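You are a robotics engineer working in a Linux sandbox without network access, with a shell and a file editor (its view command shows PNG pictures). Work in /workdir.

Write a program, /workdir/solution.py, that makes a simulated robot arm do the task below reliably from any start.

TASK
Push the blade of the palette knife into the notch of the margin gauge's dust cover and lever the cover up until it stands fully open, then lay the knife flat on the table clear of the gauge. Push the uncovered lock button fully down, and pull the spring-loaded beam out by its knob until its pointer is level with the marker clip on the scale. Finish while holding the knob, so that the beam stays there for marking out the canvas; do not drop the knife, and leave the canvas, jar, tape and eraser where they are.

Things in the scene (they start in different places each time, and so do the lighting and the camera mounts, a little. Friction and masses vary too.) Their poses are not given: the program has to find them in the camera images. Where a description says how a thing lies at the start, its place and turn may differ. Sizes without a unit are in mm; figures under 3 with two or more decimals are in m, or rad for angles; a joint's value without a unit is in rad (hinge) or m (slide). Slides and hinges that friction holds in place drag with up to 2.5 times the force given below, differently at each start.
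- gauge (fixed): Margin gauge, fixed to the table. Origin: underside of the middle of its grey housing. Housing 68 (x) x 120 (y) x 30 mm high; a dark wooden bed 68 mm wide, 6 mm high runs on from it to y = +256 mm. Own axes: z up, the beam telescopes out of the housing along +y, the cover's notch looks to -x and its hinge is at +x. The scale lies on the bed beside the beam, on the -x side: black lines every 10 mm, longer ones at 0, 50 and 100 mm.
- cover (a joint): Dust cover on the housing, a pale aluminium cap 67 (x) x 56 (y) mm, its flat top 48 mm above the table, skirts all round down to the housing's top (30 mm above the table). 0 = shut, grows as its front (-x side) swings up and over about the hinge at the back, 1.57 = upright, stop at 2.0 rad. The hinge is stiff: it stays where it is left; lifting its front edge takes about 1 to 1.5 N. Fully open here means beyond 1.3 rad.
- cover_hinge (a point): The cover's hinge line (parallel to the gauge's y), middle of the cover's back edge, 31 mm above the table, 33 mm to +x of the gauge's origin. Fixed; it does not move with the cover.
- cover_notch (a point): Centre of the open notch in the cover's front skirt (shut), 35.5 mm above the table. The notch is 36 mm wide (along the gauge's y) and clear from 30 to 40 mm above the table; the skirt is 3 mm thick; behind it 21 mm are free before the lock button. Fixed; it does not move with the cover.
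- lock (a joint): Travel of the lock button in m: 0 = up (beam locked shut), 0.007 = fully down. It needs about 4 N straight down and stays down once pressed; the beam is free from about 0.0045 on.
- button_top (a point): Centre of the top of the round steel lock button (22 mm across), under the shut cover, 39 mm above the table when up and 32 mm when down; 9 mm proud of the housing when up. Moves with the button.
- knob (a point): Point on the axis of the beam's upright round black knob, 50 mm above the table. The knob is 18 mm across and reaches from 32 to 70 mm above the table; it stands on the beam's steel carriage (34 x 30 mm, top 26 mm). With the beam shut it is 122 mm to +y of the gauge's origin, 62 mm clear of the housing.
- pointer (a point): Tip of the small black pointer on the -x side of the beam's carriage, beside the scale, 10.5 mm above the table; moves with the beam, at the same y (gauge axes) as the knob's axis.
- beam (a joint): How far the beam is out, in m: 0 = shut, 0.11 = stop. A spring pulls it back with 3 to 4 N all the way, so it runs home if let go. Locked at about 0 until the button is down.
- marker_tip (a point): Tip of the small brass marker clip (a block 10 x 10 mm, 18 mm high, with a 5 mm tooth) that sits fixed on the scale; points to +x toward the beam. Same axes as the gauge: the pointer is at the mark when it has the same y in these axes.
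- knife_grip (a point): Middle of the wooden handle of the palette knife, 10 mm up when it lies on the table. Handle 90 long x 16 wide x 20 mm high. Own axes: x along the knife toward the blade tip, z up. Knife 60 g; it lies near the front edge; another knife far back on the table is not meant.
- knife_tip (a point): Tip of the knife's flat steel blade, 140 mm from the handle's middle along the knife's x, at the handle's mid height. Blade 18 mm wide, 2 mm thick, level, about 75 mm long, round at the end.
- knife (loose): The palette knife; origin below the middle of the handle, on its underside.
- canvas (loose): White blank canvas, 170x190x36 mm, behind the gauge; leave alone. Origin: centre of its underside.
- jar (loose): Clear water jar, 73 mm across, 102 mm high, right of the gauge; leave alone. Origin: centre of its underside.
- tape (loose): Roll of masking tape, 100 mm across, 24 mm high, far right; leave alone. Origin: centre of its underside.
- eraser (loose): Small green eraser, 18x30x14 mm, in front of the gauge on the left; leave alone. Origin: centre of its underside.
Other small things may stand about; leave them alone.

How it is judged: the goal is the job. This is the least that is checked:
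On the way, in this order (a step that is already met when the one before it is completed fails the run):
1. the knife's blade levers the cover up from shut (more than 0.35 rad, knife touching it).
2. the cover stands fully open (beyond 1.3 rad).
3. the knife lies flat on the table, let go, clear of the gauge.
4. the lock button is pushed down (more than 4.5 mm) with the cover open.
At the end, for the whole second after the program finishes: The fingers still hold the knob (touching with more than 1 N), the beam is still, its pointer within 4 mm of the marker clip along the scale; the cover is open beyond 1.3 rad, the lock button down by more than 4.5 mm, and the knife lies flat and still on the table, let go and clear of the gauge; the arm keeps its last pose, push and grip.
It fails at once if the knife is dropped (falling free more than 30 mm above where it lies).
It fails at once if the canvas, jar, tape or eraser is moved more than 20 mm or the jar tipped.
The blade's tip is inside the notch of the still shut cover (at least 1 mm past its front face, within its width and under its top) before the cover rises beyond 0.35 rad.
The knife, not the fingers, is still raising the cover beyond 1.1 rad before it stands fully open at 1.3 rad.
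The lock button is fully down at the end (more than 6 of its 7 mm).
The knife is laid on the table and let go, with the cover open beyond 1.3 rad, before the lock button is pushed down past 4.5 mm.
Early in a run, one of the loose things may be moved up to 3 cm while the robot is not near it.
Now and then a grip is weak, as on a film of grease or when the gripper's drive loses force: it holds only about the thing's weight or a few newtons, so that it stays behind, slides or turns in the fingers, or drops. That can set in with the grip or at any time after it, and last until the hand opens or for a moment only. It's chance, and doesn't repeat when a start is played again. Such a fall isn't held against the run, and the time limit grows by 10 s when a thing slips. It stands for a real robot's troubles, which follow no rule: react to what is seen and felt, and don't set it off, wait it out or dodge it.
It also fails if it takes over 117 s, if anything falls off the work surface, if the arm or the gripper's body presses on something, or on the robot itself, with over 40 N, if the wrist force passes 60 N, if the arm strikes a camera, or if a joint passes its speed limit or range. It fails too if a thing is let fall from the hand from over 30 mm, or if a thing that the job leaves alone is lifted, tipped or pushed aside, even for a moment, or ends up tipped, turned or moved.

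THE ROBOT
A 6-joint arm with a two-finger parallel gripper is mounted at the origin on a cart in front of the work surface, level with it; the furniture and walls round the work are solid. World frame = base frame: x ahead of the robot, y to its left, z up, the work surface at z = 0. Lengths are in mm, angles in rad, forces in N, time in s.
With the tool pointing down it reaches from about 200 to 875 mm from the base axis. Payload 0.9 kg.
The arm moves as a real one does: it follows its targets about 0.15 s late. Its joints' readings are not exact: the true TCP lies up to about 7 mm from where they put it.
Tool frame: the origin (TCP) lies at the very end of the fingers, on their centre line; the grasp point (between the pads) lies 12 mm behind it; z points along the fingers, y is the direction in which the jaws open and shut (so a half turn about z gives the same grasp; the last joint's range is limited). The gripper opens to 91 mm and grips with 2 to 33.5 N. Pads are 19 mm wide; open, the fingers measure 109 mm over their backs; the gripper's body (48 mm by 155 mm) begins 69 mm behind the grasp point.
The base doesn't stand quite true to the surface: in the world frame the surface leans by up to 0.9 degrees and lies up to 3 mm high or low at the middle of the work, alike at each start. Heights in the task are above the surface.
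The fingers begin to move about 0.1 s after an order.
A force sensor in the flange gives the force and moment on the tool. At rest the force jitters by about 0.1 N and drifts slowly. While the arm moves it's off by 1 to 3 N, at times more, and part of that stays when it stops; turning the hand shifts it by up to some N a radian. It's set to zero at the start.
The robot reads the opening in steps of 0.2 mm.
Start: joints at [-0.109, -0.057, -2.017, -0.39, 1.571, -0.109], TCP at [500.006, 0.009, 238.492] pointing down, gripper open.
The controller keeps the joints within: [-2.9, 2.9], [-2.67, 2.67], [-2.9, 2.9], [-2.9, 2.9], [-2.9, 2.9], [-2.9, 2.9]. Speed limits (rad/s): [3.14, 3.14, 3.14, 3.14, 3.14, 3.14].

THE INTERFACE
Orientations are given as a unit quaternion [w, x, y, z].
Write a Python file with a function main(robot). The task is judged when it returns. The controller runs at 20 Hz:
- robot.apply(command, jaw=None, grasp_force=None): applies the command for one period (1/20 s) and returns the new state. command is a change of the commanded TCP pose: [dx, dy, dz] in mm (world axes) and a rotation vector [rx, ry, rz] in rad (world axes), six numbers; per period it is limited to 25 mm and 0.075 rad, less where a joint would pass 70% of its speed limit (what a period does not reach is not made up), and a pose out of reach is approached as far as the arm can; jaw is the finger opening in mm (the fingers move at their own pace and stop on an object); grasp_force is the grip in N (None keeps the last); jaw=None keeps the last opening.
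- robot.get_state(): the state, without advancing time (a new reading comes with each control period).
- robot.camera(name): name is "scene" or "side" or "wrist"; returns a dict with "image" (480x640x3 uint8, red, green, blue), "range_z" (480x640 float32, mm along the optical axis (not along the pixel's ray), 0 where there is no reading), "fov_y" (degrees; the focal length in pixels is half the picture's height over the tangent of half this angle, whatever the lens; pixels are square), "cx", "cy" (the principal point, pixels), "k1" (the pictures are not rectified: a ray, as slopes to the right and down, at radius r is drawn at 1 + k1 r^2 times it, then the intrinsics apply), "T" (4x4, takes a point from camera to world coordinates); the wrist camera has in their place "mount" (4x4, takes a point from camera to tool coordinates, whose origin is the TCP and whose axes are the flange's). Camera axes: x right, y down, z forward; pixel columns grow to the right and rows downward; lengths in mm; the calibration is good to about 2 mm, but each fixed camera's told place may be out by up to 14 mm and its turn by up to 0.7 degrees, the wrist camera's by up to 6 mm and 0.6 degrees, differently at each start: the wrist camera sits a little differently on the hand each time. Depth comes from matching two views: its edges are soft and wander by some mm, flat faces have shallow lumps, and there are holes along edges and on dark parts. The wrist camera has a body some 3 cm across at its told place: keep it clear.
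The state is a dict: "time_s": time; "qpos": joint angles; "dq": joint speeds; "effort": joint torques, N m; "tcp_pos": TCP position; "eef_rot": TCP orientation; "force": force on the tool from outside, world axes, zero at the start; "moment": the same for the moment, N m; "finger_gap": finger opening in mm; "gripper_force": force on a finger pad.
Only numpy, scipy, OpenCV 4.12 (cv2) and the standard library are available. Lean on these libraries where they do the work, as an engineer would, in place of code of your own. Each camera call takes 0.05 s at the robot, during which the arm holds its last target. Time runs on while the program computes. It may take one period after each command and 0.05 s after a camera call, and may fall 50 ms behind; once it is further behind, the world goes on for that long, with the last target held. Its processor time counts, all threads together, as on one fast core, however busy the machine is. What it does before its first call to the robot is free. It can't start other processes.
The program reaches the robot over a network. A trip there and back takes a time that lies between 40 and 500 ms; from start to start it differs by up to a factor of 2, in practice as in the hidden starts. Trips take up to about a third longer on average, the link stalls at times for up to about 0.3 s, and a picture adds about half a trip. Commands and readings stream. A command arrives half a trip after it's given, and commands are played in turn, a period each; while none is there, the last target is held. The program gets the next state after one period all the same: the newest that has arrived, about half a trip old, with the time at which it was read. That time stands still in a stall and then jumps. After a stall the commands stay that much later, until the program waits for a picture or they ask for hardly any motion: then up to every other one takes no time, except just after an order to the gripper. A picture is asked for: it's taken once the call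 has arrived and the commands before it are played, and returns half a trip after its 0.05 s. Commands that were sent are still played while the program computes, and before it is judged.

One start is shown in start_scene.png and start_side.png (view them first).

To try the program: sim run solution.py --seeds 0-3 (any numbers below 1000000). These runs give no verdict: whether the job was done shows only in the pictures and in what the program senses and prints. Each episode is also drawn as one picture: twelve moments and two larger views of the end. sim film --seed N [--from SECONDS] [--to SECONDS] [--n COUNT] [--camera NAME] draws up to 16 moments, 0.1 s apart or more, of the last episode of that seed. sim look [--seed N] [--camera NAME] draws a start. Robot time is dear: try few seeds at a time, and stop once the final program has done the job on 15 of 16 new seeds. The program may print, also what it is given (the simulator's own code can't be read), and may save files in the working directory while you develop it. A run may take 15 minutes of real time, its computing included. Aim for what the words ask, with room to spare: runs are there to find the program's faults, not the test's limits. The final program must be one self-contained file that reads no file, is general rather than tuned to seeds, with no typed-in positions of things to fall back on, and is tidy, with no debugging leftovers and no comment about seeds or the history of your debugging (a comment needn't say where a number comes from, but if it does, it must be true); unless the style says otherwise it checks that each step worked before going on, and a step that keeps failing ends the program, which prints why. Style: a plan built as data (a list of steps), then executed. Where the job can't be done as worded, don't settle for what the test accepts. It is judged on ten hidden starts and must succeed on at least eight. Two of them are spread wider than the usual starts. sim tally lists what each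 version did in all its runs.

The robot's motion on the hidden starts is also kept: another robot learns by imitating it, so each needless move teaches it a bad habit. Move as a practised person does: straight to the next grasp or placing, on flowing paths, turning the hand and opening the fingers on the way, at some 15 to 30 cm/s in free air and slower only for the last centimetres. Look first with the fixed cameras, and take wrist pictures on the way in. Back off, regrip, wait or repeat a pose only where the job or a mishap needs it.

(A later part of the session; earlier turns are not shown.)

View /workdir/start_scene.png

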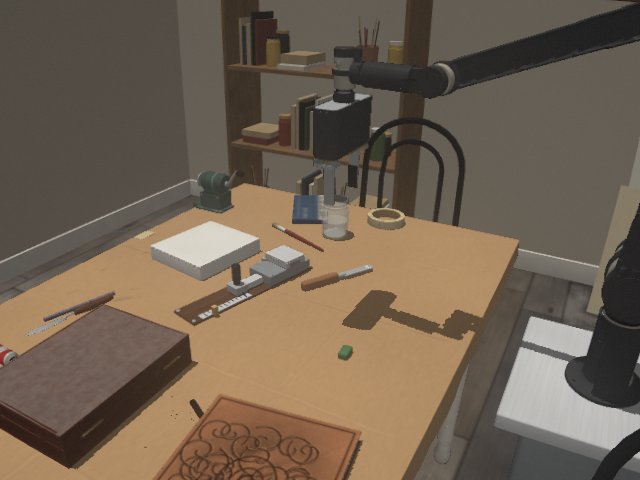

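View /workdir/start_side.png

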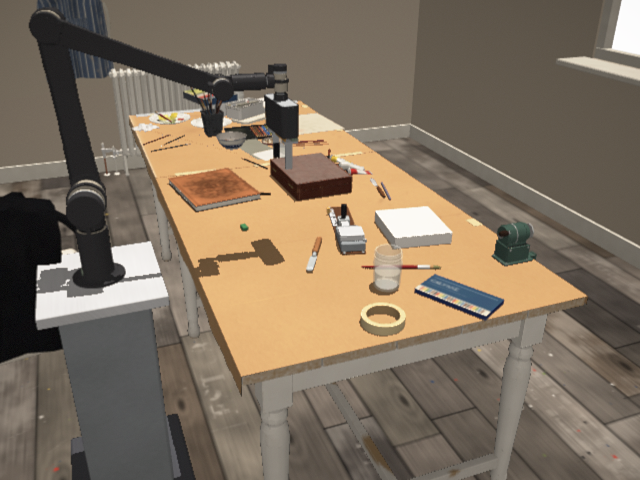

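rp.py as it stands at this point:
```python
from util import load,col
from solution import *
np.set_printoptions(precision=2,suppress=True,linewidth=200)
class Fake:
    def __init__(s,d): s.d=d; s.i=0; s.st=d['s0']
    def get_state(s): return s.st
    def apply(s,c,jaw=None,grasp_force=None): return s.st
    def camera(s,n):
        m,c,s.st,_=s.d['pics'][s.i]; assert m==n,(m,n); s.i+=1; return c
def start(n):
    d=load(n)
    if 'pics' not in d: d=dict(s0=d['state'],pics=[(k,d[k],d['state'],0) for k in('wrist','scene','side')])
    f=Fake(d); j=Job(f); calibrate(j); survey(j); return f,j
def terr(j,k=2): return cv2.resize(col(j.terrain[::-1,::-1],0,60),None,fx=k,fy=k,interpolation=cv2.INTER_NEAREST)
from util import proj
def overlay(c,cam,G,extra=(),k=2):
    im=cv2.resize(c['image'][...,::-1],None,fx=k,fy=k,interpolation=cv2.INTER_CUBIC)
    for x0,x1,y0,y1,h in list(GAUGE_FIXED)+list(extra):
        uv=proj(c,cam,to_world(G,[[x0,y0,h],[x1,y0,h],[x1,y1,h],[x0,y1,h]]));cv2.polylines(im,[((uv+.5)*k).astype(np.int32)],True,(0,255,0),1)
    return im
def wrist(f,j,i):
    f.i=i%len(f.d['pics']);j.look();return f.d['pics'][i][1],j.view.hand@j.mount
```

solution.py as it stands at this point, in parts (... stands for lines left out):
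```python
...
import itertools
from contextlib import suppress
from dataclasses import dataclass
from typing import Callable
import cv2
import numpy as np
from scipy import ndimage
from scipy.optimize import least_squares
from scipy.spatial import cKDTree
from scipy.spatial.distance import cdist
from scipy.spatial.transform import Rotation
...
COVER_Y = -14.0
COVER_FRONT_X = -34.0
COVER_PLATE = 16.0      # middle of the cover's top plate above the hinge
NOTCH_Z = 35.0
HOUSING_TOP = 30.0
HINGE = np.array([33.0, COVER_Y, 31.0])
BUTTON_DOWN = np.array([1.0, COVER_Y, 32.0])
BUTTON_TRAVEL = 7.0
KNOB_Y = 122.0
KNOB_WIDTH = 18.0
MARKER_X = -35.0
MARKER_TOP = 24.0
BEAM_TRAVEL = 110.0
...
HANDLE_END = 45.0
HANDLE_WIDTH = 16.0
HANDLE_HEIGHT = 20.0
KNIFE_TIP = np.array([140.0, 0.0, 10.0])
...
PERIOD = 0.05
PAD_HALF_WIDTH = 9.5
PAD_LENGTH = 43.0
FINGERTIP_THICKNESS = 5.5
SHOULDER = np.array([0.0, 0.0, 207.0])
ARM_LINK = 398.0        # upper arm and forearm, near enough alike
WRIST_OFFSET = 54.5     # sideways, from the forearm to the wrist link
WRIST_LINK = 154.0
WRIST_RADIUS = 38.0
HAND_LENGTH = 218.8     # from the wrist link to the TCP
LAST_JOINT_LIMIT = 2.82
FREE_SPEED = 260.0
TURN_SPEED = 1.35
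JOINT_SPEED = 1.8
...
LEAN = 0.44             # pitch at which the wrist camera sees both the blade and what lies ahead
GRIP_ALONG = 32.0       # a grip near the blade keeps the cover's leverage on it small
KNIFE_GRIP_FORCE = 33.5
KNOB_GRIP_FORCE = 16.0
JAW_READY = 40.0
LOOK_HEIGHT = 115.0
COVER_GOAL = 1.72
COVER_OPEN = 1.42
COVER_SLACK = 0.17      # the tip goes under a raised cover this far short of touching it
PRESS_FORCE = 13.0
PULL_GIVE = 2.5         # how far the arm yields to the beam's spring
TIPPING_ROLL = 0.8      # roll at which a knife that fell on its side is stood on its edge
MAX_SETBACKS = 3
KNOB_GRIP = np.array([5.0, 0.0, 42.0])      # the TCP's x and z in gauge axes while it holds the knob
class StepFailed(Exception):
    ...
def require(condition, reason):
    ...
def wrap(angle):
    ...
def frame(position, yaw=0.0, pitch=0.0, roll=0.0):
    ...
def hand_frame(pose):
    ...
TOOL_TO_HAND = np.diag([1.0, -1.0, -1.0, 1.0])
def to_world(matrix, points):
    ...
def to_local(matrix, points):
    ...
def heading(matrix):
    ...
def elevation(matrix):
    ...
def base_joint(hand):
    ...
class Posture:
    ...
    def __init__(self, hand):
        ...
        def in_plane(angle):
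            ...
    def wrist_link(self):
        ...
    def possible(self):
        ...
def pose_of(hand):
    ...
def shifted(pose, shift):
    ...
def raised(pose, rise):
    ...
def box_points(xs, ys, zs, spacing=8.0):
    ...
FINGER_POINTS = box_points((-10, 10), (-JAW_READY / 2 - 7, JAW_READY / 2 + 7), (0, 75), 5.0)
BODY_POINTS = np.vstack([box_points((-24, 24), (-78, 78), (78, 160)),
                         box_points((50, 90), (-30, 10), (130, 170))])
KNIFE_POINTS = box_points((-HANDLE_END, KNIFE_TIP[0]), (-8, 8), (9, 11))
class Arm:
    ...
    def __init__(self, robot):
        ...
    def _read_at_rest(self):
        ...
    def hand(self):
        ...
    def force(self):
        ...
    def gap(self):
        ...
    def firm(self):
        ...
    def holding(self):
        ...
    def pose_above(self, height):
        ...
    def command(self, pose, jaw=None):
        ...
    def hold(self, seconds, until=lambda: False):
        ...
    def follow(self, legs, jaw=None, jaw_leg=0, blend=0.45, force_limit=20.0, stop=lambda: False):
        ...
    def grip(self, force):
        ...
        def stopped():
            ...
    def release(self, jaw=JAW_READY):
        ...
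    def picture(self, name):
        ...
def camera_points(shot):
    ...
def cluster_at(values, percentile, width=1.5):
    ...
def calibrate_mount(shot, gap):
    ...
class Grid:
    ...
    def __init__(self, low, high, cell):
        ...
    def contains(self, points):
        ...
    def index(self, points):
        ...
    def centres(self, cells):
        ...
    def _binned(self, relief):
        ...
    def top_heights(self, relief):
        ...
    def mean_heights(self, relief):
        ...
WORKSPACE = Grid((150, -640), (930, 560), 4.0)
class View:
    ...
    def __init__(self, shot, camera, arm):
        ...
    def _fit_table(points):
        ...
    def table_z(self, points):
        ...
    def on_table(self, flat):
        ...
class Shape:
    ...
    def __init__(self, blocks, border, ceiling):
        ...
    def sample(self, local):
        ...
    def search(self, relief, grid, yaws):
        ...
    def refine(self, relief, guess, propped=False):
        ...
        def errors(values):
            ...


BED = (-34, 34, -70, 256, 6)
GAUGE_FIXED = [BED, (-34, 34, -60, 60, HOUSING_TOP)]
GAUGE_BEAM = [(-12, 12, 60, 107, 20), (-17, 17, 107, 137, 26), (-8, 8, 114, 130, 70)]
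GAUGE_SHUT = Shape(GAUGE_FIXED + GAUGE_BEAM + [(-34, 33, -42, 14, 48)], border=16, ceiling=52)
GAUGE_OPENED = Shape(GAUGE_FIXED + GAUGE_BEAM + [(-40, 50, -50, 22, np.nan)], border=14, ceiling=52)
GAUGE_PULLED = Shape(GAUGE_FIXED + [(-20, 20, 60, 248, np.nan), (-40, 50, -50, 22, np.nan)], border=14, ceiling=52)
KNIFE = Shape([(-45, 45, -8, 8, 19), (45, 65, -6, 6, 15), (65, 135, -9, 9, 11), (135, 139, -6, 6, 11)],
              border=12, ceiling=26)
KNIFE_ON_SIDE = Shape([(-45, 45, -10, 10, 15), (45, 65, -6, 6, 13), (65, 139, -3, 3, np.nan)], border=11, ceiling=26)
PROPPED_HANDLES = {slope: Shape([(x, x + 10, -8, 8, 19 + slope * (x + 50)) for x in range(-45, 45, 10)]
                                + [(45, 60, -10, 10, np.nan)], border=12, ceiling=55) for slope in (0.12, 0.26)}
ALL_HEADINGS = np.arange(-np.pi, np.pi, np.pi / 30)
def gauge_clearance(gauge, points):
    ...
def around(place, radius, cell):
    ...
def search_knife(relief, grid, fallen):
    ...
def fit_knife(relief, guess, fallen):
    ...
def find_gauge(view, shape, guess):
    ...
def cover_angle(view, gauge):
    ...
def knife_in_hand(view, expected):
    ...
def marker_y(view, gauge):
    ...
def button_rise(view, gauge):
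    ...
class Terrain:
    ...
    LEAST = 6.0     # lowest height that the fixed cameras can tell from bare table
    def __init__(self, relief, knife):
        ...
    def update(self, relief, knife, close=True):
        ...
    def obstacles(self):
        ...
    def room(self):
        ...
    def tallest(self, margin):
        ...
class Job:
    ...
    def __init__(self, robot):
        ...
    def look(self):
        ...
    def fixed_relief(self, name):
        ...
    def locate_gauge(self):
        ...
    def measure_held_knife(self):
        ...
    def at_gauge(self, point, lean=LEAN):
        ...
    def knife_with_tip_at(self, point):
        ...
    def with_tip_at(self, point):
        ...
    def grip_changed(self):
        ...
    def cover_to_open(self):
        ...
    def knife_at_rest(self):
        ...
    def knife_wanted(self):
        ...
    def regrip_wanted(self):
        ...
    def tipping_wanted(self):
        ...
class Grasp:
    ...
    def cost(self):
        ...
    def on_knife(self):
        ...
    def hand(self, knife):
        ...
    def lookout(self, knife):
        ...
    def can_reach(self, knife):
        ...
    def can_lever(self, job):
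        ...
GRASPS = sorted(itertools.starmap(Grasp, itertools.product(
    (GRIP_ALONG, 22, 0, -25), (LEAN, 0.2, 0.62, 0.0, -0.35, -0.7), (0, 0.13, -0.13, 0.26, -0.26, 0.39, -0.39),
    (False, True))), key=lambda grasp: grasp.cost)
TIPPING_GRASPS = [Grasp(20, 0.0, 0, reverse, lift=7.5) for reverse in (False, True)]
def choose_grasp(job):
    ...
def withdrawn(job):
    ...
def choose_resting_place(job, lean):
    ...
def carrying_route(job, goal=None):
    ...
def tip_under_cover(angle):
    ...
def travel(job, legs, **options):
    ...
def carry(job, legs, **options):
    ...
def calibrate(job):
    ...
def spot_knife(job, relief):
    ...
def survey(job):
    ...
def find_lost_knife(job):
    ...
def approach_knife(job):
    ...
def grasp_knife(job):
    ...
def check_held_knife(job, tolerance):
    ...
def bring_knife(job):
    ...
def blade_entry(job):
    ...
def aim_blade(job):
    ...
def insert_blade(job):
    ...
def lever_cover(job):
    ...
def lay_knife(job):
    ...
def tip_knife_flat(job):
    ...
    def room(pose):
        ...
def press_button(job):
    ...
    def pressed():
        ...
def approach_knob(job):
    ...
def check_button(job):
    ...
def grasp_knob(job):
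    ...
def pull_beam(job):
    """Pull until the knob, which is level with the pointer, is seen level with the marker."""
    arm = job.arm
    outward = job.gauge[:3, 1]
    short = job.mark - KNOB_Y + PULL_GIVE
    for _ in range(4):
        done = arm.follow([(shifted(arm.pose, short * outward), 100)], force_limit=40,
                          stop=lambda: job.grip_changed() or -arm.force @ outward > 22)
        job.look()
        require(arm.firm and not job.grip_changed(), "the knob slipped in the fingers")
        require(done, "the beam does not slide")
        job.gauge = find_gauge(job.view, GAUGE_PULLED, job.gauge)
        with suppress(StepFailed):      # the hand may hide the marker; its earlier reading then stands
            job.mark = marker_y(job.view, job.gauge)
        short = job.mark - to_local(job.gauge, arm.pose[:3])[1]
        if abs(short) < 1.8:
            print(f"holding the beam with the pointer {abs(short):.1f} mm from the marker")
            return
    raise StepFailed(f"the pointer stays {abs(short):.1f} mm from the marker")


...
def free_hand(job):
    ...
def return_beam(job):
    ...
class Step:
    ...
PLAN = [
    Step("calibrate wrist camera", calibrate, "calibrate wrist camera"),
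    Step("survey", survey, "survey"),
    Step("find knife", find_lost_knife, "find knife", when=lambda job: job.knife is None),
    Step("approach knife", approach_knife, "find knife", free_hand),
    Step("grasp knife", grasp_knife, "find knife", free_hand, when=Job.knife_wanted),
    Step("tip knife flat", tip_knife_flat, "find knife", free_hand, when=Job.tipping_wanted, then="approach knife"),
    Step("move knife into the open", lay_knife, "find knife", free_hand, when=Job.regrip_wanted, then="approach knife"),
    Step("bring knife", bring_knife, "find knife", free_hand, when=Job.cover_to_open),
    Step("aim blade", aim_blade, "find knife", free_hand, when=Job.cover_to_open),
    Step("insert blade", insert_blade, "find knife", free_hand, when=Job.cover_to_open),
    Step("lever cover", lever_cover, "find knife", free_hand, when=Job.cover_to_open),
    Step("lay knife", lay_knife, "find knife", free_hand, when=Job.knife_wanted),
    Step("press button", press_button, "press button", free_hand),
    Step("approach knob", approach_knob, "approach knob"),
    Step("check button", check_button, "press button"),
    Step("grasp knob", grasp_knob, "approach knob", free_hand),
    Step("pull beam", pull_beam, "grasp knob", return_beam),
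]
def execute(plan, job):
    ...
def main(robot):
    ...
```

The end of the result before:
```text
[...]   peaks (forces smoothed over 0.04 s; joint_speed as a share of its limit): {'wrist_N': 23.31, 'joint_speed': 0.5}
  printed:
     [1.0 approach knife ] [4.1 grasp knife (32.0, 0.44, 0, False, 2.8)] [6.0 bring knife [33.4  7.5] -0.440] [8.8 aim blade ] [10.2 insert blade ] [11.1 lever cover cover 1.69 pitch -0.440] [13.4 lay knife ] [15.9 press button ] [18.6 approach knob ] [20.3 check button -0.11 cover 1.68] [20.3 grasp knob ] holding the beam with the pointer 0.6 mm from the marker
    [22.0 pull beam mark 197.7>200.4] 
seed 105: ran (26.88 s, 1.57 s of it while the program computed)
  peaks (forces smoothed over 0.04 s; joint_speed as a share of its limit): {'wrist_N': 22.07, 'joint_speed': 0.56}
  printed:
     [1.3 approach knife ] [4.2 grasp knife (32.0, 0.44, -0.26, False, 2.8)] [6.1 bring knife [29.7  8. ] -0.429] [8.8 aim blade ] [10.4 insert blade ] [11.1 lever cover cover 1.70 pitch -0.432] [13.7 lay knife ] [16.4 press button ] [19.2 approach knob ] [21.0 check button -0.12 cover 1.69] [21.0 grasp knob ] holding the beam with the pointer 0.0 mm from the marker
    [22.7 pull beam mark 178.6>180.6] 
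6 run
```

```bash
cd /workdir; cat > fin.py <<'E'
import sys
from rp import *
ims=[]
for n in sys.argv[1:]:
    f,j=start(f'r{n}');P=f.d['pics'];k=max(i for i,p in enumerate(P) if p[2]['finger_gap']>30)
    wrist(f,j,k);j.gauge_shape=GAUGE_OPENED;j.locate_gauge();j.locate_gauge();m=marker_y(j.view,j.gauge);G=j.gauge;ca=cover_angle(j.view,G);br=button_rise(j.view,G)
    wrist(f,j,k+1);y=to_local(G,j.arm.pose[:3])[1];G2=find_gauge(j.view,GAUGE_PULLED,G) if 'GAUGE_PULLED' in dir() else G
    x_,y_,z_=to_local(G,j.view.points).T;cnt=((abs(x_+35)<6)&(abs(z_-24)<3)&(y_>122)).sum()
    try: s=marker_y(j.view,G)-y
    except StepFailed: s=np.nan
    L=f.d['log'];F=lambda a,b:max(np.linalg.norm(st['force']) for c,_,st in L[a:b])
    print(n,'pulls',len(P)-k-1,'first short: read %.1f seen %.1f (n=%d) bedfit %.1f'%(m-y,s,cnt,m-to_local(G2,j.arm.pose[:3])[1]),'F press %.0f pull %.0f'%(F(P[k-1][3],P[k][3]),F(P[k][3],None)),'cover %.2f button %.2f'%(ca,br),G[:2,3].round(),round(np.degrees(heading(G))))
    c,cam=wrist(f,j,len(P)-1);y=to_local(G,j.arm.pose[:3])[1]
    X,Y=np.meshgrid(np.arange(-8,-44,-.125),y+np.arange(15,-15,-.125),indexing='ij');uv=proj(c,cam,to_world(G,np.dstack([X,Y,X*0+11]))).astype(np.float32)
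    im=cv2.remap(c['image'][...,::-1],uv[...,0],uv[...,1],cv2.INTER_CUBIC);im=(255*(im/255)**.6).astype(np.uint8)
    for d in(-4,4): cv2.line(im,(120+d*8,60),(120+d*8,280),(0,255,0))
    cv2.putText(im,n,(5,25),0,.8,(0,0,255),2);ims.append(im)
while len(ims)%8: ims.append(ims[0]*0)
cv2.imwrite('a.png',np.vstack([np.hstack(ims[i:i+8]) for i in range(0,len(ims),8)]))
E
python3 fin.py 100 101 102 103 104 105 2 4 5 7 10 12 14
```

View /workdir/a.png

```text
100 pulls 2 first short: read 1.5 seen 3.1 (n=633) bedfit 1.7 F press 31 pull 15 cover 1.71 button 0.02 [514. -56.] -17
101 pulls 2 first short: read 4.2 seen 6.3 (n=659) bedfit 3.3 F press 29 pull 14 cover 1.68 button 0.04 [591.   7.] 3
102 pulls 2 first short: read 1.4 seen nan (n=0) bedfit 2.4 F press 33 pull 15 cover 1.67 button -0.09 [534.  11.] -8
103 pulls 1 first short: read -0.2 seen 1.2 (n=622) bedfit 0.6 F press 32 pull 10 cover 1.67 button 0.06 [509.   0.] 11
104 pulls 2 first short: read 3.6 seen 6.3 (n=727) bedfit 4.7 F press 24 pull 17 cover 1.69 button -0.11 [593. -98.] -14
105 pulls 2 first short: read 5.4 seen 6.1 (n=402) bedfit 5.6 F press 23 pull 13 cover 1.69 button -0.13 [641. -44.] 0
2 pulls 2 first short: read 6.2 seen 10.8 (n=629) bedfit 9.9 F press 20 pull 20 cover 1.68 button 0.04 [ 667. -104.] -15
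4 pulls 1 first short: read 0.8 seen nan (n=0) bedfit 1.8 F press 22 pull 12 cover 1.69 button -0.03 [622. -32.] -15
5 pulls 1 first short: read 0.5 seen nan (n=0) bedfit 0.7 F press 25 pull 13 cover 1.67 button 0.01 [517.  51.] -8
7 pulls 2 first short: read 2.5 seen 5.1 (n=621) bedfit 2.3 F press 22 pull 17 cover 1.69 button -0.15 [617. -19.] -10
10 pulls 3 first short: read -2.0 seen 1.7 (n=424) bedfit 0.9 F press 21 pull 12 cover 1.69 button -0.06 [678. -59.] -13
12 pulls 2 first short: read 2.3 seen 2.8 (n=480) bedfit 2.8 F press 24 pull 12 cover 1.71 button 0.00 [536. -78.] -12
14 pulls 2 first short: read 0.3 seen 1.7 (n=629) bedfit -0.6 F press 19 pull 12 cover 1.70 button -0.05 [677. -44.] 12
```

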